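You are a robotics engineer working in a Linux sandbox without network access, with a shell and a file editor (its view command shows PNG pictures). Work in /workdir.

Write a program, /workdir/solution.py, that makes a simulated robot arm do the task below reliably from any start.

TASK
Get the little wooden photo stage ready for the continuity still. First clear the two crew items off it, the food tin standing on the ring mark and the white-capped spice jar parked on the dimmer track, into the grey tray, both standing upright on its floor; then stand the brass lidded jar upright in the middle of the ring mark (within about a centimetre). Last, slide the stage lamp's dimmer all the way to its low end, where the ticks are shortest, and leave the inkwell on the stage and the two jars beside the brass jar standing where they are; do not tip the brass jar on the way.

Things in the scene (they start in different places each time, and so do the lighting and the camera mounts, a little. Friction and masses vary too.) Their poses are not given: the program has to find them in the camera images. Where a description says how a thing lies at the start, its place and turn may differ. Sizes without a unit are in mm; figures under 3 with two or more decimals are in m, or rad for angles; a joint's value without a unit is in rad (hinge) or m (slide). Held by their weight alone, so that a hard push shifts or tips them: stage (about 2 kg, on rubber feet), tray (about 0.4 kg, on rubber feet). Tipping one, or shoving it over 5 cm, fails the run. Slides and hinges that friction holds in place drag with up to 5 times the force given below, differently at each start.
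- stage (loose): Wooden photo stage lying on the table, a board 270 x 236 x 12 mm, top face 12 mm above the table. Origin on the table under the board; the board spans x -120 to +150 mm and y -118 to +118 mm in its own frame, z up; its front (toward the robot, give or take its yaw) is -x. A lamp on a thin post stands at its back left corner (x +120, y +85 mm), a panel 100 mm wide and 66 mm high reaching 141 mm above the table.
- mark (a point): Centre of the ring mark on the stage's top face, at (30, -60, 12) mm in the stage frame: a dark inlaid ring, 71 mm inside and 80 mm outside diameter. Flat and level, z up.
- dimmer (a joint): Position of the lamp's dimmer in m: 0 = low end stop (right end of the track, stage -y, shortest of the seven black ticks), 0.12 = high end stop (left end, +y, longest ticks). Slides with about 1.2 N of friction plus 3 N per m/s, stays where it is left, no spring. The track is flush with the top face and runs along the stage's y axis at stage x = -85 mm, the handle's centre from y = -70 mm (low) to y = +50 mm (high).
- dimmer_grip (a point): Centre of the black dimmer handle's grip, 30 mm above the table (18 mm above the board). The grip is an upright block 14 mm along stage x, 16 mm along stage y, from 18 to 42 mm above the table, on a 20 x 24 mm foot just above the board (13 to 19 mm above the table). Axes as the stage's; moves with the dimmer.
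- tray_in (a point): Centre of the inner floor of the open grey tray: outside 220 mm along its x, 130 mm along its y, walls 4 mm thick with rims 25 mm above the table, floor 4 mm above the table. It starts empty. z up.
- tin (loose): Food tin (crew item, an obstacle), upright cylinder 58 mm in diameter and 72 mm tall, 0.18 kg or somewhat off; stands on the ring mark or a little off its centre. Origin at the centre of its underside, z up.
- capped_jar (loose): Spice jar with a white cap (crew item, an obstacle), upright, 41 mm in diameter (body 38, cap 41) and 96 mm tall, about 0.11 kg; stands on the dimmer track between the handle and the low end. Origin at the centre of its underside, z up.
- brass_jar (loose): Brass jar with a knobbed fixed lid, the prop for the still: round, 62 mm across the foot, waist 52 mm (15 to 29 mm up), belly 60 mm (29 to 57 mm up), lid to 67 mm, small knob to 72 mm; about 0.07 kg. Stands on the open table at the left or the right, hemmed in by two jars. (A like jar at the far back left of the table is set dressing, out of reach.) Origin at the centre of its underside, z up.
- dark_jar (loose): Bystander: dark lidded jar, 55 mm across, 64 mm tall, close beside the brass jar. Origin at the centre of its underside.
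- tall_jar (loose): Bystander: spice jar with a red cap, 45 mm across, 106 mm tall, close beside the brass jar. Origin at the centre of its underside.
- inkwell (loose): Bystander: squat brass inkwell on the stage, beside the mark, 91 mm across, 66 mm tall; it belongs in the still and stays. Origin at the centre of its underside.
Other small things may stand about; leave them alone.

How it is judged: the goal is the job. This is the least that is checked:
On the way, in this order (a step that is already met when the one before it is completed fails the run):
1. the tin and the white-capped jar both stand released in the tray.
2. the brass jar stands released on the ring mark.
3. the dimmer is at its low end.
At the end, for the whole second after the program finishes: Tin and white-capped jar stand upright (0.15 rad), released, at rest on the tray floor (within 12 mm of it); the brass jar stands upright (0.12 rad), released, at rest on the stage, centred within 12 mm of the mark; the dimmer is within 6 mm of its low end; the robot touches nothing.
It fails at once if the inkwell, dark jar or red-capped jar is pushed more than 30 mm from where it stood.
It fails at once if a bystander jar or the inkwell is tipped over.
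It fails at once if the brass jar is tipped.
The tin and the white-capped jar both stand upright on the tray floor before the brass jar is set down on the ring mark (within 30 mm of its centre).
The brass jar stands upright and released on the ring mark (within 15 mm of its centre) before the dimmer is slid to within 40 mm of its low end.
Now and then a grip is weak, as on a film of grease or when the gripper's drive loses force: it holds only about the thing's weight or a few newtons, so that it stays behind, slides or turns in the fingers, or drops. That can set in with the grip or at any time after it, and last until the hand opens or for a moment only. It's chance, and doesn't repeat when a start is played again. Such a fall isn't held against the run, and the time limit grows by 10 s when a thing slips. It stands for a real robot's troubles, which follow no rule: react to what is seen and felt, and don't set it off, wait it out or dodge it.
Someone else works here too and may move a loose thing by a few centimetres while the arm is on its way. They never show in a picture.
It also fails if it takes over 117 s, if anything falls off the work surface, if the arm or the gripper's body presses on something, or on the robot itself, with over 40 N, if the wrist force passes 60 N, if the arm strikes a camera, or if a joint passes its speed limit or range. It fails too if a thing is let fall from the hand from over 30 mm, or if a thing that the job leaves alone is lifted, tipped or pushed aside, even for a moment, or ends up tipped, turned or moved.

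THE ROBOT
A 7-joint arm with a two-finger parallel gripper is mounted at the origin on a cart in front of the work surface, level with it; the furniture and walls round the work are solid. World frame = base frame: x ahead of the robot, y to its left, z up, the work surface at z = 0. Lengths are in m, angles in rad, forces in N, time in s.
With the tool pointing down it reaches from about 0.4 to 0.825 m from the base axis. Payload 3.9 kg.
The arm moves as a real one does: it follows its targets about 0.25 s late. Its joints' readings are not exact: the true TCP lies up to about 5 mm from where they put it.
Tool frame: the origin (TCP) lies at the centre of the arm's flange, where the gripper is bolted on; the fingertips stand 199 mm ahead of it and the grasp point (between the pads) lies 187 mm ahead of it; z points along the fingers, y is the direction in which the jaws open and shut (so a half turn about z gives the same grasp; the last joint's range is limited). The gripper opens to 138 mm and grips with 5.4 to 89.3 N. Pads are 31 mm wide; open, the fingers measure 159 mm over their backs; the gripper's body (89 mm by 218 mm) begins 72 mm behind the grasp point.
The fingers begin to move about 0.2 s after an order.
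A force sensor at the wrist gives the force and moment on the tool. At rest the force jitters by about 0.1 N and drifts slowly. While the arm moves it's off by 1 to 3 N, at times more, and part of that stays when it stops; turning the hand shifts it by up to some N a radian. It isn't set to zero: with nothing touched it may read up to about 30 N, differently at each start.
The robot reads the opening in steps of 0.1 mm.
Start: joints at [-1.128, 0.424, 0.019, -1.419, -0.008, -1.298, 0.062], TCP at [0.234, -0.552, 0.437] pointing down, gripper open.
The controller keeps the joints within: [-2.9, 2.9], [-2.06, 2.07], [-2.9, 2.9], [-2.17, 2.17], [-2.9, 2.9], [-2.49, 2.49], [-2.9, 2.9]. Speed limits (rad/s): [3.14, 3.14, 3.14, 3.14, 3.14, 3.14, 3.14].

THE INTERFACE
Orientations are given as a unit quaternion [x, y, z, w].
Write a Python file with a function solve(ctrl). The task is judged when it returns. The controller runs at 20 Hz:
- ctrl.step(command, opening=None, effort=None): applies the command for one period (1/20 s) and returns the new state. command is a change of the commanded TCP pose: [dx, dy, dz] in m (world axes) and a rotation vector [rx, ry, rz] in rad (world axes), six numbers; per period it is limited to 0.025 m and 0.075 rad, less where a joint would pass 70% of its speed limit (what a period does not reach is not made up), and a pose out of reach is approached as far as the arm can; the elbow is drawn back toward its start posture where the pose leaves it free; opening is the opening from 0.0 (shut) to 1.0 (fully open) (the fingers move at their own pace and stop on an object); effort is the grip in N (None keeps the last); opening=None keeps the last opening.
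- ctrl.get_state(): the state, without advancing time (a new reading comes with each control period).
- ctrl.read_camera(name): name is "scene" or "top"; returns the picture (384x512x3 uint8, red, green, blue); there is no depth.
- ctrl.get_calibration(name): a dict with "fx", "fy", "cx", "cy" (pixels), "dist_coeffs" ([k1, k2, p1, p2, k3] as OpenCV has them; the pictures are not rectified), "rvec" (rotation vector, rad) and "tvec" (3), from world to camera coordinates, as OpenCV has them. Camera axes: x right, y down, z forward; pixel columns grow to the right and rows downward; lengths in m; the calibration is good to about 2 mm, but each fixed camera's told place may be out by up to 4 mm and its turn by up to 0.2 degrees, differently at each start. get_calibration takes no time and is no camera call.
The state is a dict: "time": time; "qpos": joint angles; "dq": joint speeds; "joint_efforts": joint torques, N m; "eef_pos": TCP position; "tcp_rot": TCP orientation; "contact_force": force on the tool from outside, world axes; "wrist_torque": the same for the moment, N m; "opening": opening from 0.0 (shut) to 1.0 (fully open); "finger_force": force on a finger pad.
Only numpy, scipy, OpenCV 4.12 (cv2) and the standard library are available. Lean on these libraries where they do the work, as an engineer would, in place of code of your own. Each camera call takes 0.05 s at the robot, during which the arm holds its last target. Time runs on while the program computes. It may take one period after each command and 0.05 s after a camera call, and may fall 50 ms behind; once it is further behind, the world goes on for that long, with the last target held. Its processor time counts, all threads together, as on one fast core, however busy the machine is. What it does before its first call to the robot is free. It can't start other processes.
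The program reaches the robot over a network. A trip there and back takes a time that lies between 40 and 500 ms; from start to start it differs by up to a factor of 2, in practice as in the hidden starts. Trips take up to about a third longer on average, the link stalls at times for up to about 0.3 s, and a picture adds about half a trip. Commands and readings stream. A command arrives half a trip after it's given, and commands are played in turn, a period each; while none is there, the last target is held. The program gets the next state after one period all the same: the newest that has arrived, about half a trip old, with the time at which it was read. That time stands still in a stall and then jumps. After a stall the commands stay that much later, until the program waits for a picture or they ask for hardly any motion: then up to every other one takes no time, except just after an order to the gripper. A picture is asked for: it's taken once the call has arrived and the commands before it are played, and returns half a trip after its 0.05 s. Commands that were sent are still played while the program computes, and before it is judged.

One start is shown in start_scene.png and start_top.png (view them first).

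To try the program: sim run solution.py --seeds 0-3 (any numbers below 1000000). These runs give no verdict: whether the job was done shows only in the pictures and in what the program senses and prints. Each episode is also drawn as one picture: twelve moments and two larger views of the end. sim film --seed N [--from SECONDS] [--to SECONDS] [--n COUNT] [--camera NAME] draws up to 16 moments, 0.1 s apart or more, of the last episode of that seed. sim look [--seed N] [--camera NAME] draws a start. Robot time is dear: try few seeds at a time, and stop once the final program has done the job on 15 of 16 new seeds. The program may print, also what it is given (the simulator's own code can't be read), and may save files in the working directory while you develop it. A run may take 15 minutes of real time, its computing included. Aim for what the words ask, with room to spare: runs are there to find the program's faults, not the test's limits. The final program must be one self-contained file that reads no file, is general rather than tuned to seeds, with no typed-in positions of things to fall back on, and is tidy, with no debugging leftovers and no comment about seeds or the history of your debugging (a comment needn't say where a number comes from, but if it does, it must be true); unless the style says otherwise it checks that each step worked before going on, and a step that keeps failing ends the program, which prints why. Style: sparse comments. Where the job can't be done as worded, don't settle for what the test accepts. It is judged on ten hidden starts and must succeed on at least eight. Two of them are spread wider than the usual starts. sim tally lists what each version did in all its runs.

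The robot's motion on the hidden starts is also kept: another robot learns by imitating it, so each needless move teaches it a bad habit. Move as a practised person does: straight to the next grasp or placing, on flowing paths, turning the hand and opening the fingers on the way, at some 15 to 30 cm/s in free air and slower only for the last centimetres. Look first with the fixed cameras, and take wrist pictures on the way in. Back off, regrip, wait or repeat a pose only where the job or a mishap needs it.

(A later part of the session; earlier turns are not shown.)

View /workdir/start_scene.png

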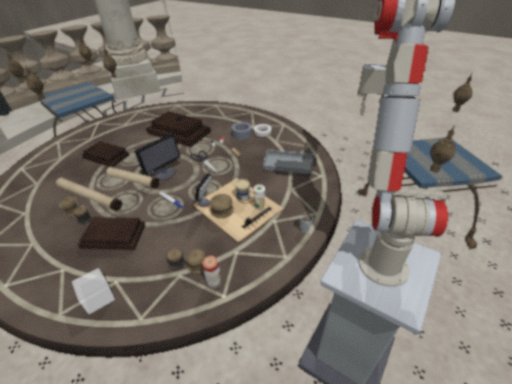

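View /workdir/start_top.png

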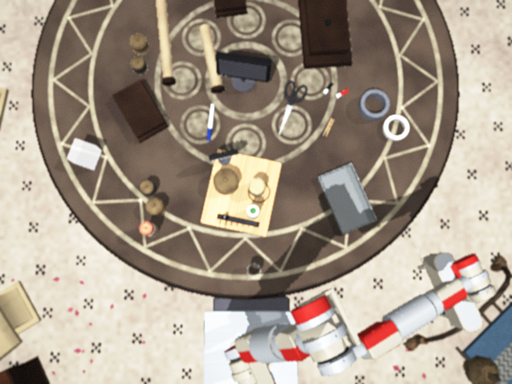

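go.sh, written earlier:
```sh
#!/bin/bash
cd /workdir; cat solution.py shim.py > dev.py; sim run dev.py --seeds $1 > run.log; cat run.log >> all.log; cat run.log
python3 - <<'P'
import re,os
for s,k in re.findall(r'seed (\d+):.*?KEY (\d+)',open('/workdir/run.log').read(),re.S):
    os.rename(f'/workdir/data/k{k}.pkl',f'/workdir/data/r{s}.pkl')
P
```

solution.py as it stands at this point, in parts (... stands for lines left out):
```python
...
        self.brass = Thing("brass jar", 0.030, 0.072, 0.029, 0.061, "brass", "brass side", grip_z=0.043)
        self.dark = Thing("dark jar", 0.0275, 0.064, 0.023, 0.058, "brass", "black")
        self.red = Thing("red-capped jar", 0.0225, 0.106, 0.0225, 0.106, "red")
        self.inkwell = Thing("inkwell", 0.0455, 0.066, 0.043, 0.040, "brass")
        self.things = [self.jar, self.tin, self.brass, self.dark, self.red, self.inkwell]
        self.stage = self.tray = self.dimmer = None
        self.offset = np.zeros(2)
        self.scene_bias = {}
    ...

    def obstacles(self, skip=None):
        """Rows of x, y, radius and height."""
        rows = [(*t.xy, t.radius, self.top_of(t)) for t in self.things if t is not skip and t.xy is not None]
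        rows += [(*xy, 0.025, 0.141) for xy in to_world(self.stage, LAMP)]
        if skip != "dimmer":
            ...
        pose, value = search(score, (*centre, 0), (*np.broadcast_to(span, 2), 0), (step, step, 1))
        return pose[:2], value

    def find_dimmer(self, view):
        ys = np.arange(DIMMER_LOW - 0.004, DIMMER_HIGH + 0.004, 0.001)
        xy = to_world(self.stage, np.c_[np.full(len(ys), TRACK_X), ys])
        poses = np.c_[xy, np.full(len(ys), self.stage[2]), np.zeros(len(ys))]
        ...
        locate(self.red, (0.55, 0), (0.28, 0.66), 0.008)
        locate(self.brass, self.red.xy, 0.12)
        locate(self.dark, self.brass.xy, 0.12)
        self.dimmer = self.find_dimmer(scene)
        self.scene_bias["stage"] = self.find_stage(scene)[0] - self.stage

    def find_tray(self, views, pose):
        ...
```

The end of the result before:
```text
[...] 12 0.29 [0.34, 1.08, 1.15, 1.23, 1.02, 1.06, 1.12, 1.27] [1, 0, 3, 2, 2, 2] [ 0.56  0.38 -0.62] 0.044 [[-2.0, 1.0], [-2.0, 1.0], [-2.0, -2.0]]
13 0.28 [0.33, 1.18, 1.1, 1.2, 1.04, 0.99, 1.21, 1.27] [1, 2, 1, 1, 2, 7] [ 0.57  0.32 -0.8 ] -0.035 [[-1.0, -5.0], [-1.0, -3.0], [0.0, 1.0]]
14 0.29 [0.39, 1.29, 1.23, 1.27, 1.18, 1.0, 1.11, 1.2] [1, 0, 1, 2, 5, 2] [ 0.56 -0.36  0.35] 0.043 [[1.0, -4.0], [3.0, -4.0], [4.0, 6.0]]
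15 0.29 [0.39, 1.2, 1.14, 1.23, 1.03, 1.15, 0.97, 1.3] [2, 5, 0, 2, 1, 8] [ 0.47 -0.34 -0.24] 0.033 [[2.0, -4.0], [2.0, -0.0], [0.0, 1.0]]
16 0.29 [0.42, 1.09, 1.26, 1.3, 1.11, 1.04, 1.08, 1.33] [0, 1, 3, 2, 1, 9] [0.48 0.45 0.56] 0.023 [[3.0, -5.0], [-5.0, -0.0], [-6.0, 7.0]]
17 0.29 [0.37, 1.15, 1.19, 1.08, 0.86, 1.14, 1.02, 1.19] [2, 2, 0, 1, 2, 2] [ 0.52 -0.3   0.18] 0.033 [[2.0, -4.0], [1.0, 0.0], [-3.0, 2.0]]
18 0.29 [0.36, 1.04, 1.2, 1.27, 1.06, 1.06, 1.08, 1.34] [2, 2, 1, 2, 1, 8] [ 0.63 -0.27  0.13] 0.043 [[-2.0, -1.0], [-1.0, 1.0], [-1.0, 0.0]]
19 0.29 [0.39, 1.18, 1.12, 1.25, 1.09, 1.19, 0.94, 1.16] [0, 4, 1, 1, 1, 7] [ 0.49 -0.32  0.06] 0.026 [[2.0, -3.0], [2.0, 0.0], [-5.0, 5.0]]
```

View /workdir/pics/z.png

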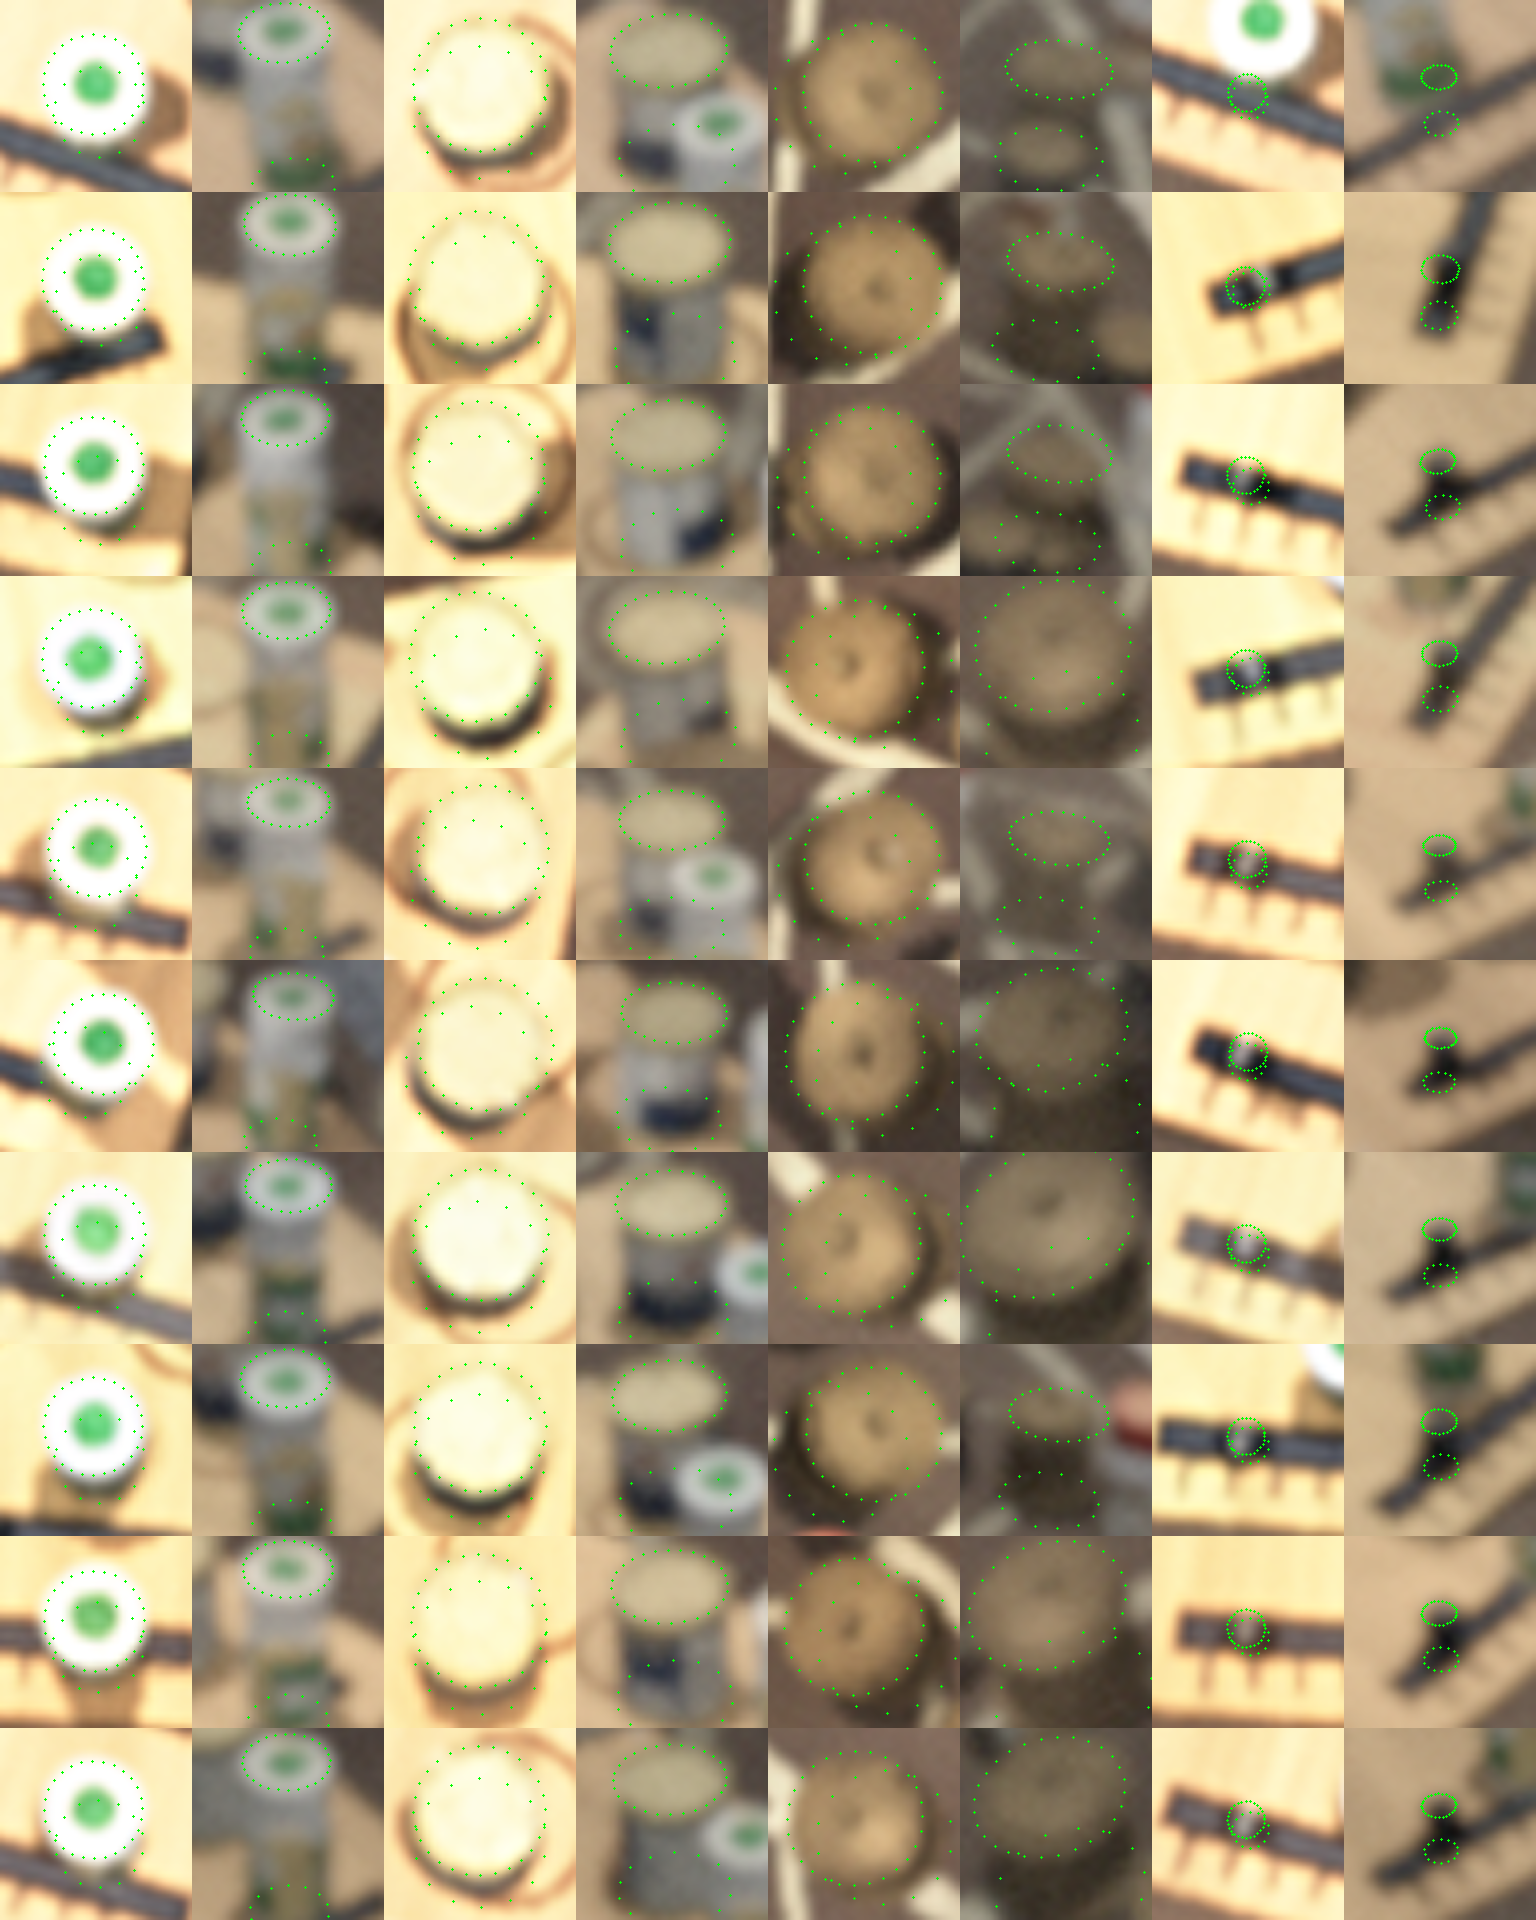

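```bash
cd /workdir; python3 - <<'E'
s=open('solution.py').read()
s=s.replace('''    def find_dimmer(self, view):
        ys = np.arange(DIMMER_LOW - 0.004, DIMMER_HIGH + 0.004, 0.001)''','''    def find_dimmer(self, view, lowest=DIMMER_LOW - 0.006):
        ys = np.arange(lowest, DIMMER_HIGH + 0.004, 0.001)''')
s=s.replace('''        self.dimmer = self.find_dimmer(scene)
''','''        shift = (self.scene_bias[self.jar] + self.scene_bias[self.tin]) / 2
        self.scene.pos[:2] -= shift
        self.scene_bias = {thing: bias - shift for thing, bias in self.scene_bias.items()}
        self.dimmer = self.find_dimmer(scene, min(to_local(self.stage, self.jar.xy)[1] + 0.03, 0.02))
''')
s=s.replace('"brass")\n        self.things','"brass")\n        self.things').replace("0.043, 0.040,","0.043, 0.052,")
open('solution.py','w').write(s)
E
./go.sh 0-2
```

```text
seed 0: ran (45.25 s, 1.13 s of it while the program computed)
  peaks (forces smoothed over 0.04 s; joint_speed as a share of its limit): {'wrist_N': 30.16, 'joint_speed': 0.29}
  printed:
    KEY 61935
    0.7   found stage 0.39
    0.7   found tray 1.23
    0.8   found white-capped jar 1.17
    0.8   found inkwell 1.31
    0.8   found tin 1.1
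    0.9   found red-capped jar 1.09
    0.9   found brass jar 1.03
    0.9   found dark jar 1.24
    4.7   hand [(array([-6.4,  0.2]), 0.32), (array([-0.2,  5.1]), 0.34)]
    4.7   track white-capped jar [0.  0.4] 0.9 0.9
    4.7   clearance 0.03 yaw -1.17
    6.8   gripped white-capped jar 0.0396 18.0
    9.6   hand [(array([-10. ,   0.7]), 0.46), (array([ 0.7, 14.4]), 0.16)]
    11.4   put white-capped jar [-3.4 -0.2 19.6] 0.0003 -0.0044
    14.7   hand [(array([-6. ,  4.9]), 0.39), (array([-14. ,   2.9]), 0.17)]
    14.8   track tin [1.8 2.7] 0.62 0.62
    14.8   clearance 0.038 yaw -1.87
    16.8   gripped tin 0.0572 18.0
    20.3   hand [(array([-7.3, -2.7]), 0.33), (array([-4. ,  3.8]), 0.45)]
    22.0   put tin [-2.9  0.6 27. ] 0.0 -0.0043
    26.8   hand [(array([-3.1,  0.4]), 0.14), (array([0. , 0.2]), 0.27)]
    26.8   track brass jar [-3.1  3.1] 0.54 0.54
    26.8   clearance 0.018 yaw -1.08
    29.3   gripped brass jar 0.0565 17.8
    33.0   hand [(array([-6.4,  3.8]), 0.4), (array([ 6.4, 18.9]), 0.23)]
    34.8   put brass jar [-2.   1.4 18.3] -0.0007 -0.0047
    38.1   hand [(array([-6.9, -0.7]), 0.3), (array([-1.1,  4.2]), 0.35)]
    38.1   brass off [-8.9  8.9] 0.26584053
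    39.5   gripped dimmer 0.0159
    42.1   dimmer force 5.553076483173764
    43.8   dimmer -0.066
seed 1: ran (46.96 s, 1.02 s of it while the program computed)
  peaks (forces smoothed over 0.04 s; joint_speed as a share of its limit): {'wrist_N': 24.54, 'joint_speed': 0.3}
  printed:
    KEY 40664
    0.7   found stage 0.42
    0.7   found tray 1.21
    0.8   found white-capped jar 1.26
    0.8   found inkwell 1.28
    0.8   found tin 1.02
    0.9   found red-capped jar 1.12
    0.9   found brass jar 1.21
    0.9   found dark jar 1.26
    4.5   hand [(array([ 3.8, -3.8]), 0.15), (array([ 4.2, -0.2]), 0.46)]
    4.5   track white-capped jar [0. 0.] 1.07 1.07
    4.6   clearance 0.032 yaw -0.47
    6.7   gripped white-capped jar 0.0393 18.0
    10.5   hand [(array([-3.1, -6. ]), 0.36), (array([ 2.4, -3.3]), 0.44)]
    12.2   put white-capped jar [-1.5 -0.6 16.8] 0.0003 -0.0045
    16.0   track tin [ 0.4 -0.4] 1.1 1.1
    16.0   clearance 0.039 yaw -1.08
    18.0   hand [(array([-1.6, -2.9]), 0.41), (array([ 4. , -3.1]), 0.33)]
    18.0   gripped tin 0.0572 18.0
    21.6   hand [(array([-3.1, -5.3]), 0.31), (array([ 1.1, -2. ]), 0.4)]
    23.4   put tin [-2.6 -1.5 16.7] 0.0003 -0.0048
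    29.0   track brass jar [-0.  -0.4] 0.82 0.82
    29.0   clearance 0.018 yaw -0.99
    31.0   hand [(array([ 2.9, -3.3]), 0.24), (array([ 3.6, -5.6]), 0.34)]
    31.0   gripped brass jar 0.0552 17.7
    34.8   hand [(array([-2.4, -3.3]), 0.43), (array([ 3.3, -3.1]), 0.33)]
    36.5   put brass jar [-3.5  1.2 22.9] -0.0001 -0.0042
    39.7   hand [(array([-11.3,  -6. ]), 0.25), (array([ 2.4, -2.4]), 0.28)]
    39.7   brass off [-4.  -5.3] 0.6379868
    41.1   gripped dimmer 0.0159
    43.7   dimmer force 2.747614597567771
    45.5   dimmer -0.04799999999999999
seed 2: ran (48.07 s, 1.16 s of it while the program computed)
  peaks (forces smoothed over 0.04 s; joint_speed as a share of its limit): {'wrist_N': 23.19, 'joint_speed': 0.29}; upsets: ['tray was moved 19 mm at 9.1 s']
  printed:
    KEY 63692
    0.8   found stage 0.39
    0.8   found tray 1.3
    0.8   found white-capped jar 1.3
    0.8   found inkwell 1.22
    0.9   found tin 1.2
    1.0   found red-capped jar 1.13
    1.0   found brass jar 1.24
    1.0   found dark jar 1.3
    4.8   hand [(array([-6. , -0.7]), 0.28), (array([-3.6,  2.4]), 0.37)]
    4.8   track white-capped jar [-0.  0.] 1.14 1.14
    4.8   clearance 0.031 yaw -0.82
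    7.0   gripped white-capped jar 0.0395 18.0
    10.5   hand [(array([-9.6, -2.4]), 0.36), (array([-5.3, -0.7]), 0.39)]
    12.3   put white-capped jar [-2.7 -1.4 20.8] -0.0001 -0.0048
    16.2   hand [(array([-8. ,  2.7]), 0.29), (array([-1.6,  2.2]), 0.33)]
    16.2   track tin [ 0. -0.] 0.89 0.89
    16.2   clearance 0.03 yaw -1.26
    18.5   hand [(array([-8. ,  1.6]), 0.25), (array([-2.4,  2.4]), 0.36)]
    18.5   gripped tin 0.0572 18.0
    22.2   hand [(array([-11.1,  -0.2]), 0.47), (array([-2.9,  2.4]), 0.3)]
    24.0   put tin [-2.6 -1.3 19. ] -0.0001 -0.0047
    28.9   hand [(array([ 6. , 13.3]), 0.15), (array([-4.7,  0.7]), 0.26)]
    28.9   track brass jar [1.3 3.1] 0.74 0.74
    28.9   clearance 0.018 yaw -1.26
    31.4   hand [(array([-4.7,  0.4]), 0.19), (array([-2.2, -1.8]), 0.27)]
    31.4   gripped brass jar 0.0566 17.9
    35.3   hand [(array([-8.7,  3.1]), 0.43), (array([-2.9,  1.6]), 0.19)]
    37.1   put brass jar [-2.5 -0.4 17.6] 0.0005 -0.0047
    40.7   hand [(array([-8.4, -0.4]), 0.29), (array([-2.,  2.]), 0.38)]
    40.7   brass off [-8.4 -3.1] 0.5236429
    42.1   gripped dimmer 0.0159
    44.6   dimmer force 2.426341615602727
    46.6   dimmer -0.07100000000000001
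seed 0 drawn, picture: /workdir/pics/film_26_0.png
seed 1 drawn, picture: /workdir/pics/film_26_1.png
seed 2 drawn, picture: /workdir/pics/film_26_2.png
3 run
```

View /workdir/pics/film_26_1.png

```bash
cd /workdir; cat > tr.py <<'E'
import pickle,sys,numpy as np
d=pickle.load(open(f'data/r{sys.argv[1]}.pkl','rb')); a,b=map(float,sys.argv[2:4]); k=int(sys.argv[4]) if len(sys.argv)>4 else 1
for i,(c,o,e,s) in enumerate(d['log']):
    if a<=s['time']<=b and i%k==0: print('%.2f'%s['time'],(c[:3]*1e3).round(1),((s['eef_pos']-[0,0,.187])*1e3).round(1),'o %.0f %.1f ff %.1f'%(o*138,s['opening']*138,s['finger_force']),s['contact_force'].round(1),s['wrist_torque'].round(2),'%.3f'%abs(s['dq']).max())
E
python3 tr.py 1 34.8 44.5 2; python3 tr.py 0 39.3 42.3 2; python3 tr.py 2 7 10 4
cat > sheet.py <<'E'
import pickle,sys,numpy as np,cv2,util
ims=[]
for sd in sys.argv[2:]:
  d=pickle.load(open(f'data/r{sd}.pkl','rb'))
  for n,p,s,i in d['pics'][2:]:
    if n!=sys.argv[1]: continue
    c=util.proj(d['cal'][n],s['eef_pos']-[0,0,.22 if n=='scene' else 0])[0]
    im=cv2.resize(cv2.getRectSubPix(p,(100,100),tuple(map(float,c))),(270,270),interpolation=cv2.INTER_CUBIC)
    if n=='scene': im=cv2.convertScaleAbs(im,alpha=1.4)
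    cv2.putText(im,'%s %.1f'%(sd,s['time']),(3,15),0,.5,(0,255,0)); ims.append(im)
util.save('z.png',util.grid(ims,7))
E
python3 sheet.py scene 0 1 2
```

View /workdir/pics/z.png

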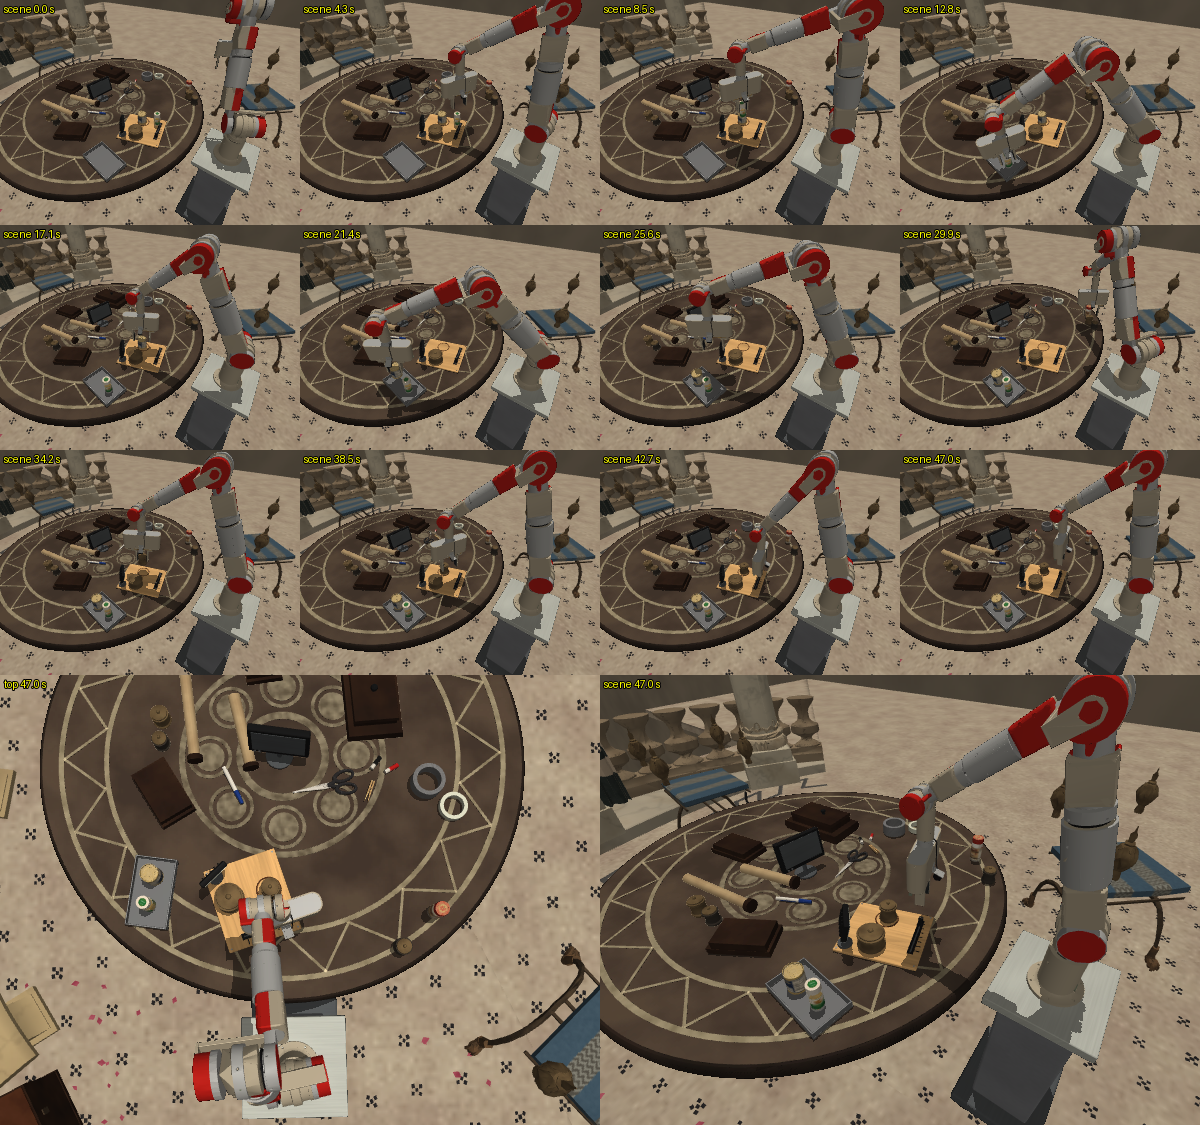

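```text
34.82 [-0.2  0.1 -0.9] [545.7  71.3 105. ] o 0 55.2 ff 17.9 [  2.3 -13.1  -6.6] [ 0.05  0.   -0.  ] 0.006
34.90 [-0.7  0.3 -4.3] [545.7  71.3 104.8] o 0 55.2 ff 17.9 [  2.5 -13.2  -6.7] [0.04 0.01 0.01] 0.003
35.02 [-1.   0.4 -6.9] [545.6  71.3 104.6] o 0 55.2 ff 17.9 [  2.3 -13.2  -6.4] [0.04 0.01 0.01] 0.004
35.12 [-0.5  0.2 -5. ] [545.5  71.3 104.1] o 0 55.2 ff 17.9 [  2.4 -13.2  -5.9] [0.04 0.   0.  ] 0.032
35.22 [-0.2  0.1 -2.5] [545.2  71.5 101.5] o 0 55.2 ff 17.9 [  2.  -13.5  -5.7] [ 0.05  0.01 -0.01] 0.110
35.31 [-0.1  0.1 -2.5] [544.3  71.9  95.5] o 0 55.2 ff 17.9 [  3.  -13.3  -6. ] [ 0.02 -0.01 -0.02] 0.198
35.41 [-0.1  0.  -2. ] [542.8  72.5  85.8] o 0 55.2 ff 17.9 [  2.9 -11.7  -6.7] [ 0.05  0.02 -0.01] 0.220
35.49 [-0.   0.  -0.5] [541.7  72.9  78.2] o 0 55.2 ff 17.9 [  2.4 -13.3  -6.1] [0.05 0.03 0.  ] 0.189
35.62 [-0.   0.  -0.5] [540.8  73.2  69.5] o 0 55.2 ff 17.9 [  2.3 -13.5  -6.5] [ 0.03  0.01 -0.  ] 0.147
35.72 [-0.   0.  -0.5] [540.4  73.4  63.8] o 0 55.2 ff 17.9 [  2.1 -13.1  -6. ] [0.05 0.   0.  ] 0.114
35.81 [-0.   0.  -0.5] [540.1  73.4  60. ] o 0 55.2 ff 17.9 [  2.3 -12.8  -6.3] [ 0.05  0.02 -0.01] 0.079
35.92 [-0.   0.  -0.5] [539.9  73.5  57.2] o 0 55.2 ff 17.9 [  1.9 -13.   -6. ] [ 0.03  0.   -0.01] 0.050
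36.02 [-0.   0.  -0.5] [539.8  73.5  55.5] o 0 55.2 ff 17.9 [  2.  -13.2  -6.5] [ 0.02 -0.   -0.01] 0.034
36.10 [0. 0. 0.] [539.9  73.5  55.2] o 0 55.2 ff 17.7 [  1.8 -12.6  -0.7] [ 0.07  0.04 -0.01] 0.019
36.20 [0. 0. 0.] [539.9  73.6  55.1] o 0 55.2 ff 17.6 [  0.8 -12.3   5.9] [ 0.09  0.23 -0.02] 0.022
36.31 [0. 0. 0.] [539.9  73.6  55. ] o 0 55.2 ff 17.4 [ -0.5 -12.   11.6] [ 0.08  0.55 -0.02] 0.020
36.41 [0. 0. 0.] [539.9  73.6  54.9] o 0 55.2 ff 17.4 [ -1.4 -11.9  15.5] [ 0.07  0.77 -0.02] 0.018
36.51 [0. 0. 0.] [540.1  73.5  54.9] o 84 55.2 ff 17.4 [ -0.8 -12.1  16.6] [ 0.05  0.71 -0.01] 0.019
36.61 [0. 0. 0.] [540.   73.5  54.8] o 84 55.2 ff 17.4 [ -1.1 -11.9  17.6] [ 0.03  0.75 -0.02] 0.017
36.71 [0. 0. 0.] [540.   73.5  54.8] o 84 55.2 ff 17.4 [ -0.8 -12.   18.3] [ 0.03  0.74 -0.01] 0.015
36.82 [0. 0. 0.] [539.9  73.5  54.8] o 84 55.2 ff 17.4 [ -0.6 -11.9  18.4] [0.05 0.68 0.  ] 0.014
36.91 [0. 0. 0.] [539.9  73.5  53. ] o 84 58.4 ff 0.0 [  2.1 -13.8  -5.1] [ 0.04 -0.03 -0.  ] 0.202
37.02 [0.  0.  0.9] [539.5  73.1  50.9] o 84 79.0 ff 0.0 [  2.2 -13.6  -3.5] [-0.01  0.04 -0.  ] 0.045
37.11 [0.  0.  4.4] [539.   73.1  50. ] o 84 83.3 ff 0.0 [  1.9 -12.9  -5.9] [ 0.04  0.02 -0.  ] 0.014
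37.22 [-0.   0.   7.9] [539.1  73.2  49.9] o 84 83.9 ff 0.0 [  2.3 -13.1  -5.8] [ 0.05  0.01 -0.  ] 0.013
37.32 [-0.   0.  11.3] [539.   73.3  49.9] o 84 84.0 ff 0.0 [  2.2 -12.9  -5.7] [ 0.04 -0.01 -0.  ] 0.013
37.41 [-0.9  0.4  8.7] [538.9  73.4  49.9] o 84 84.0 ff 0.0 [  2.5 -12.6  -5.5] [ 0.04 -0.01 -0.02] 0.014
37.52 [-2.5  1.2  3.6] [537.1  73.1  52.3] o 84 84.0 ff 0.0 [  2.6 -13.   -7.4] [0.02 0.01 0.  ] 0.335
37.60 [-5.1  2.5  0.7] [536.3  72.7  62.3] o 84 84.0 ff 0.0 [  1.4 -12.2  -6.5] [ 0.01  0.09 -0.01] 0.311
37.70 [-6.   2.9  0. ] [538.9  73.   80. ] o 84 84.0 ff 0.0 [  3.9 -12.3  -6.1] [ 0.05 -0.22 -0.03] 0.336
37.80 [-6.  3.  0.] [538.   73.1  97. ] o 84 84.0 ff 0.0 [  2.3 -12.6  -4.7] [ 0.03 -0.02 -0.02] 0.298
37.91 [-6.  3.  0.] [534.2  72.8 110.8] o 84 84.0 ff 0.0 [  2.2 -12.8  -5.2] [-0.    0.01 -0.02] 0.380
38.02 [-6.  3.  0.] [530.   73.9 120.9] o 84 84.0 ff 0.0 [  2.  -12.8  -4.6] [ 0.03 -0.01 -0.03] 0.655
38.08 [-6.  3.  0.] [524.3  76.7 123.7] o 84 84.0 ff 0.0 [  2.1 -13.5  -7.3] [-0.03 -0.11 -0.04] 0.739
38.21 [-6.  3.  0.] [509.7  85.8 125.6] o 84 84.0 ff 0.0 [  3.5 -12.1  -7.2] [ 0.03  0.03 -0.05] 0.858
38.31 [-6.  3.  0.] [498.2  92.3 126.4] o 84 84.0 ff 0.0 [  1.7 -12.6  -5.8] [ 0.04  0.04 -0.08] 0.896
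38.42 [-6.  3. -0.] [485.4  98.7 126.8] o 84 84.0 ff 0.0 [  2.5 -10.7  -5.3] [-0.01  0.04 -0.1 ] 0.916
38.51 [-6.   2.9 -0. ] [474.5 104.1 126.9] o 84 84.0 ff 0.0 [  3.4 -12.3  -6. ] [ 0.01  0.06 -0.13] 0.922
38.62 [-5.3  2.6 -0.5] [461.5 110.6 127.1] o 84 84.0 ff 0.0 [  3.7 -12.2  -6.1] [-0.01  0.04 -0.14] 0.929
38.71 [-2.7  1.3 -2.9] [450.5 116.2 127.2] o 84 84.0 ff 0.0 [  2.3 -11.9  -4.8] [-0.01  0.06 -0.15] 0.930
38.81 [-0.9  0.5 -3.3] [438.4 122.2 127.3] o 84 84.0 ff 0.0 [  4.4 -11.9  -4.6] [-0.    0.06 -0.17] 0.929
38.91 [-0.2  0.1 -1.1] [426.5 128.2 127.3] o 84 84.0 ff 0.0 [  1.8 -11.7  -6.3] [-0.01  0.08 -0.17] 0.899
39.02 [0. 0. 0.] [414.8 134.6 126.1] o 50 84.0 ff 0.0 [  0.9 -10.2  -4.8] [-0.05  0.09 -0.17] 0.718
39.84 [ 0.2  0.  -2.6] [395.6 144.  109.8] o 50 50.0 ff 0.0 [  2.2 -11.1  -5.8] [-0.03  0.09 -0.2 ] 0.008
39.85 [ 0.4  0.1 -6.1] [395.7 144.  109.8] o 50 50.0 ff 0.0 [  2.2 -11.2  -5.8] [-0.02  0.08 -0.19] 0.005
40.04 [ 0.5  0.1 -7. ] [395.6 144.  109.5] o 50 50.0 ff 0.0 [  2.3 -11.6  -5.7] [-0.03  0.08 -0.18] 0.014
40.15 [ 0.5  0.1 -7. ] [395.7 143.9 109. ] o 50 50.0 ff 0.0 [  2.1 -11.1  -5.4] [-0.03  0.08 -0.18] 0.031
40.24 [ 0.5  0.1 -7. ] [395.9 144.  107.1] o 50 50.0 ff 0.0 [  2.6 -10.5  -4.4] [-0.05  0.08 -0.18] 0.106
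40.33 [ 0.4  0.1 -5.7] [396.4 144.1 101.8] o 50 50.0 ff 0.0 [  2.6 -11.4  -4.6] [-0.04  0.08 -0.19] 0.211
40.43 [ 0.1  0.  -2. ] [397.  144.2  92. ] o 50 50.0 ff 0.0 [  2.6 -11.5  -5.4] [-0.04  0.08 -0.2 ] 0.294
40.54 [0. 0. 0.] [397.9 144.4  78.9] o 0 50.0 ff 0.0 [  2.1 -11.5  -6.3] [-0.05  0.08 -0.18] 0.338
40.64 [0. 0. 0.] [398.8 144.6  65.7] o 0 50.0 ff 0.0 [  2.3 -12.   -6.3] [-0.03  0.06 -0.18] 0.349
40.74 [0. 0. 0.] [399.6 144.8  53.1] o 0 50.0 ff 0.0 [  2.6 -10.9  -6.9] [-0.04  0.06 -0.19] 0.298
40.85 [0. 0. 0.] [400.  144.9  43.2] o 0 50.0 ff 0.0 [  1.9 -11.4  -6.1] [-0.04  0.08 -0.2 ] 0.177
40.95 [0. 0. 0.] [400.3 145.   38.4] o 0 50.0 ff 0.0 [  2.5 -11.8  -5.3] [-0.03  0.06 -0.18] 0.092
41.04 [0. 0. 0.] [400.9 143.7  36.7] o 0 35.2 ff 1.4 [  3.2 -13.1  -2.6] [-0.58 -0.04 -0.18] 0.078
41.15 [0. 0. 0.] [402.4 138.3  35.8] o 0 15.9 ff 18.0 [  2.7 -11.7  -2.2] [ 0.3   0.17 -0.03] 0.112
41.24 [ 0.8 -2.5  0. ] [402.2 139.1  35.7] o 0 15.9 ff 18.0 [  3.  -13.6   1.7] [-0.39 -0.02 -0.19] 0.075
41.35 [ 1.9 -5.8  0. ] [402.  139.2  35.7] o 0 15.9 ff 18.0 [  3.2 -13.1   5.7] [-0.34 -0.04 -0.2 ] 0.051
41.44 [ 2.2 -6.7  0. ] [401.9 139.2  35.6] o 0 15.9 ff 18.0 [  3.3 -13.1   7.1] [-0.31 -0.07 -0.19] 0.047
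41.55 [ 2.2 -6.7  0. ] [401.7 139.1  35.6] o 0 15.9 ff 18.0 [  2.8 -12.3   9.1] [-0.16  0.   -0.19] 0.049
41.64 [ 2.2 -6.7 -0. ] [401.8 138.8  35.6] o 0 15.9 ff 18.0 [  2.8 -12.2  11.1] [-0.2  -0.01 -0.19] 0.033
41.73 [ 2.2 -6.7  0. ] [402.1 137.8  35.5] o 0 15.9 ff 18.0 [  2.1 -10.5  17.6] [ 0.03  0.13 -0.22] 0.251
41.84 [ 2.2 -6.7  0. ] [403.6 133.4  35.5] o 0 15.9 ff 18.0 [ 0.5 -7.2 16.4] [ 0.63  0.44 -0.34] 0.286
41.95 [ 1.8 -5.5  0. ] [408.  120.3  35.5] o 0 15.9 ff 18.0 [ 0.8 -8.6 16.8] [ 0.57  0.35 -0.33] 0.332
42.04 [ 0.8 -2.5  0. ] [411.9 108.8  35.5] o 0 15.9 ff 18.0 [ 0.4 -8.8 17.4] [ 0.48  0.51 -0.31] 0.346
42.13 [ 0.8 -2.4  0. ] [415.8  96.9  35.5] o 0 15.9 ff 18.0 [-0.6 -9.  18.3] [ 0.48  0.55 -0.32] 0.348
42.24 [ 0.8 -2.4  0. ] [420.6  82.7  35.5] o 0 15.9 ff 18.0 [ 0.2 -9.2 18.7] [ 0.47  0.58 -0.3 ] 0.345
42.35 [ 0.5 -1.5  0. ] [425.   69.3  35.5] o 0 15.9 ff 18.0 [ 0.9 -9.2 18.4] [ 0.43  0.53 -0.28] 0.287
42.42 [ 0.2 -0.5  0. ] [427.4  61.9  35.5] o 0 15.9 ff 18.0 [ 0.1 -9.1 17.8] [ 0.43  0.52 -0.28] 0.236
42.54 [ 0.2 -0.5  0. ] [430.3  53.3  35.5] o 0 15.9 ff 18.0 [ 0.8 -8.3 18.2] [ 0.45  0.49 -0.29] 0.176
42.64 [ 0.2 -0.5  0. ] [432.2  47.4  35.5] o 0 15.9 ff 18.0 [ 0.6 -9.3 17.7] [ 0.44  0.49 -0.29] 0.147
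42.75 [ 0.2 -0.5  0. ] [433.8  42.4  35.5] o 0 15.9 ff 18.0 [ 0.7 -9.2 17.5] [ 0.43  0.48 -0.3 ] 0.104
42.84 [ 0.2 -0.5  0. ] [434.7  39.7  35.5] o 0 15.9 ff 18.0 [ 0.6 -9.6 17.2] [ 0.42  0.46 -0.3 ] 0.072
42.93 [ 0.2 -0.5  0. ] [435.3  37.9  35.5] o 0 15.9 ff 18.0 [ 0.5 -9.2 17.1] [ 0.43  0.47 -0.29] 0.056
43.05 [ 0.2 -0.5  0. ] [435.8  36.3  35.5] o 0 15.9 ff 18.0 [ 0.7 -9.4 17.4] [ 0.45  0.47 -0.3 ] 0.044
43.12 [ 0.1 -0.2  0. ] [436.1  35.5  35.5] o 0 15.9 ff 18.0 [ 0.1 -9.  17.3] [ 0.44  0.47 -0.28] 0.041
43.24 [ 0.1 -0.2  0. ] [436.5  34.3  35.5] o 0 15.9 ff 18.0 [ 0.3 -9.  17.2] [ 0.43  0.47 -0.3 ] 0.037
43.33 [0. 0. 0.] [436.8  33.4  35.5] o 0 15.9 ff 18.0 [ 0.5 -8.9 17.3] [ 0.43  0.47 -0.3 ] 0.036
43.45 [0. 0. 0.] [437.2  32.3  35.5] o 0 15.9 ff 18.0 [ 0.7 -8.8 17. ] [ 0.44  0.46 -0.3 ] 0.034
43.53 [0. 0. 0.] [437.4  31.7  35.5] o 0 15.9 ff 18.0 [ 0.5 -9.  17.3] [ 0.43  0.47 -0.3 ] 0.026
43.63 [0. 0. 0.] [437.6  31.1  35.5] o 0 15.9 ff 18.0 [ 1.1 -9.2 17.2] [ 0.42  0.46 -0.3 ] 0.023
43.73 [0. 0. 0.] [437.7  30.6  35.5] o 0 15.9 ff 18.0 [ 1.  -9.3 16.9] [ 0.45  0.46 -0.29] 0.016
43.84 [0. 0. 0.] [437.9  30.   35.5] o 50 15.9 ff 18.0 [ 1.4 -8.9 16.8] [ 0.45  0.43 -0.28] 0.015
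43.94 [0. 0. 0.] [438.   29.5  35.5] o 50 15.9 ff 18.0 [ 1.2 -9.3 17.1] [ 0.45  0.39 -0.26] 0.014
44.05 [0. 0. 0.] [438.1  29.3  35.5] o 50 15.9 ff 18.0 [ 1.2 -9.2 17. ] [ 0.47  0.37 -0.25] 0.012
44.13 [0. 0. 0.] [438.1  29.2  35.5] o 50 15.9 ff 18.0 [ 1.2 -9.3 17. ] [ 0.46  0.38 -0.25] 0.013
44.24 [0. 0. 0.] [438.   29.   33.7] o 50 20.3 ff 0.0 [  3.5 -11.4  -9.5] [-0.05 -0.1  -0.18] 0.169
44.34 [0.  0.  0.9] [437.5  27.8  33.3] o 50 42.2 ff 0.0 [  2.6 -11.4  -4.8] [-0.04  0.08 -0.19] 0.070
44.44 [0.  0.  4.4] [437.2  27.   32.9] o 50 49.0 ff 0.0 [  2.3 -11.4  -5.3] [-0.04  0.09 -0.19] 0.023
39.36 [0. 0. 0.] [506.2 130.   36.7] o 0 35.2 ff 0.0 [  5.5  13.8 -22.9] [ 0.32 -0.08  0.03] 0.061
39.45 [0. 0. 0.] [505.6 127.3  36.1] o 0 15.9 ff 18.0 [  2.9  11.4 -13.7] [-0.16  0.07  0.14] 0.577
39.55 [-0.9 -2.4  0. ] [505.8 126.2  36.1] o 0 15.9 ff 18.0 [  2.4  14.9 -12.6] [0.54 0.57 0.22] 0.061
39.65 [-2.  -5.8  0. ] [505.6 126.5  36.1] o 0 15.9 ff 18.0 [  3.5  13.2 -10.2] [0.12 0.38 0.17] 0.051
39.76 [-2.3 -6.6  0. ] [505.4 126.4  36.1] o 0 15.9 ff 18.0 [ 4.1 13.2 -8.8] [0.14 0.21 0.16] 0.050
39.86 [-2.3 -6.6  0. ] [505.2 126.3  36.1] o 0 15.9 ff 18.0 [ 4.6 13.8 -9.3] [0.22 0.15 0.15] 0.062
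39.95 [-2.3 -6.6 -0. ] [505.  126.1  36.1] o 0 15.9 ff 18.0 [ 4.3 13.9 -8.5] [0.22 0.28 0.06] 0.119
40.03 [-2.3 -6.6  0. ] [504.2 124.6  35.9] o 0 15.9 ff 18.0 [ 4.  19.8 -0.4] [1.25 0.39 0.03] 0.174
40.16 [-2.3 -6.6  0. ] [500.1 112.7  35.8] o 0 15.9 ff 18.0 [ 3.4 17.5  0.9] [1.11 0.34 0.04] 0.242
40.26 [-2.  -5.8  0. ] [496.  100.6  35.8] o 0 15.9 ff 18.0 [ 3.1 18.4  1.8] [1.13 0.36 0.03] 0.265
40.35 [-0.9 -2.7  0. ] [492.   88.9  35.8] o 0 15.9 ff 18.0 [ 4.1 17.8  1.6] [1.15 0.38 0.02] 0.278
40.44 [-0.8 -2.4  0. ] [487.9  76.8  35.8] o 0 15.9 ff 18.0 [ 3.3 18.   1.6] [1.17 0.42 0.04] 0.290
40.56 [-0.8 -2.4  0. ] [482.7  61.5  35.8] o 0 15.9 ff 18.0 [ 3.6 17.5  1.9] [1.14 0.42 0.04] 0.283
40.66 [-0.6 -1.7  0. ] [478.7  49.7  35.8] o 0 15.9 ff 18.0 [ 3.7 16.2  1.8] [1.12 0.42 0.05] 0.237
40.75 [-0.2 -0.5  0. ] [475.9  41.6  35.8] o 0 15.9 ff 18.0 [ 3.2 16.9  1.9] [1.12 0.41 0.04] 0.184
40.86 [-0.2 -0.5  0. ] [473.4  34.5  35.8] o 0 15.9 ff 18.0 [ 3.  17.2  2.1] [1.11 0.38 0.05] 0.153
40.96 [-0.2 -0.5  0. ] [471.5  29.   35.8] o 0 15.9 ff 18.0 [ 3.6 16.5  1.8] [1.08 0.35 0.03] 0.126
41.06 [-0.2 -0.5  0. ] [470.1  24.9  35.8] o 0 15.9 ff 18.0 [ 3.2 16.7  1.6] [1.07 0.36 0.05] 0.091
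41.16 [-0.2 -0.5  0. ] [469.2  22.4  35.8] o 0 15.9 ff 18.0 [ 4.  16.7  1.8] [1.05 0.32 0.04] 0.066
41.24 [-0.2 -0.5  0. ] [468.7  21.   35.8] o 0 15.9 ff 18.0 [ 4.1 16.9  1.8] [1.05 0.32 0.03] 0.056
41.33 [-0.2 -0.5  0. ] [468.3  19.9  35.8] o 0 15.9 ff 18.0 [ 4.2 17.1  2. ] [1.05 0.33 0.03] 0.046
41.46 [-0.1 -0.2  0. ] [467.8  18.2  35.8] o 0 15.9 ff 18.0 [ 4.1 17.1  1.6] [1.07 0.35 0.04] 0.048
41.53 [-0.1 -0.2  0. ] [467.5  17.3  35.7] o 0 15.9 ff 18.0 [ 3.5 17.2  2.2] [1.08 0.37 0.05] 0.047
41.63 [0. 0. 0.] [467.1  16.2  35.7] o 0 15.9 ff 18.0 [ 3.4 17.4  2.1] [1.08 0.38 0.03] 0.042
41.76 [0. 0. 0.] [466.7  14.8  35.7] o 0 15.9 ff 18.0 [ 3.4 17.8  2.2] [1.12 0.41 0.04] 0.043
41.85 [0. 0. 0.] [466.4  13.8  35.7] o 0 15.9 ff 18.0 [ 2.7 17.2  1.8] [1.1  0.42 0.04] 0.039
41.95 [0. 0. 0.] [466.1  13.   35.8] o 0 15.9 ff 18.0 [ 3.5 16.8  1.1] [1.08 0.38 0.04] 0.028
42.06 [0. 0. 0.] [466.   12.7  35.8] o 0 15.9 ff 18.0 [ 3.9 16.9 -0.3] [1.05 0.33 0.04] 0.023
42.15 [0. 0. 0.] [465.8  12.5  35.8] o 50 15.9 ff 18.0 [ 4.2 16.9 -1.5] [1.04 0.25 0.05] 0.022
42.26 [0. 0. 0.] [465.7  12.4  35.8] o 50 15.9 ff 18.0 [ 4.7 16.7 -2.9] [0.99 0.17 0.04] 0.025
7.19 [0.  0.  6.1] [549.5  15.6  74. ] o 0 39.5 ff 18.0 [  1.   -5.  -10.8] [ 0.32 -0.56  0.04] 0.008
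7.38 [-0.  0. 13.] [549.4  15.6  74. ] o 0 39.5 ff 18.0 [  0.   -4.9 -11.8] [ 0.28 -0.43  0.05] 0.021
7.60 [-0.9  3.4  5.7] [547.6  15.5  80.4] o 0 39.5 ff 18.0 [ -0.4  -5.5 -21.8] [ 0.24 -0.22  0.07] 0.382
7.79 [-3.3 12.9  0.1] [550.8  15.4 114.1] o 0 39.5 ff 18.0 [ -0.5  -4.6 -21.5] [ 0.24 -0.34  0.06] 0.473
7.99 [-3.4 13.1  0. ] [549.9  17.5 151.6] o 0 39.5 ff 18.0 [ -0.8  -5.6 -19.3] [ 0.11 -0.32  0.08] 0.282
8.17 [-3.4 13.1  0. ] [543.6  34.7 168.5] o 0 39.5 ff 18.0 [ -0.1  -8.5 -20.3] [ 0.05 -0.27  0.06] 0.375
8.36 [-3.4 13.1  0. ] [535.6  82.2 176.5] o 0 39.5 ff 18.0 [ -1.   -5.8 -19.9] [ 0.17 -0.27  0.05] 0.484
8.59 [-3.4 13.1  0. ] [519.8 150.8 177.5] o 0 39.5 ff 18.0 [  0.5  -5.5 -22.6] [ 0.21 -0.22  0.05] 0.508
8.78 [-3.4 13.1  0. ] [504.8 196.7 177.4] o 0 39.5 ff 18.0 [ -0.1  -6.  -21.3] [ 0.23 -0.28  0.07] 0.515
8.97 [-3.4 13.1 -0. ] [488.5 247.4 178.6] o 0 39.5 ff 18.0 [ -0.2  -5.6 -20.6] [ 0.23 -0.24  0.06] 0.501
9.18 [-1.3  5.  -3.8] [474.8 299.3 178.9] o 0 39.5 ff 18.0 [ -0.   -5.  -21.8] [ 0.22 -0.25  0.04] 0.479
9.38 [-0.   0.1 -8.9] [460.6 353.3 178.9] o 0 39.5 ff 18.0 [ -0.7  -5.1 -20.1] [ 0.25 -0.25  0.05] 0.433
9.58 [-0.   0.  -1.8] [449.1 396.2 173.9] o 0 39.5 ff 18.0 [  0.   -4.1 -20.2] [ 0.4  -0.23  0.05] 0.234
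```

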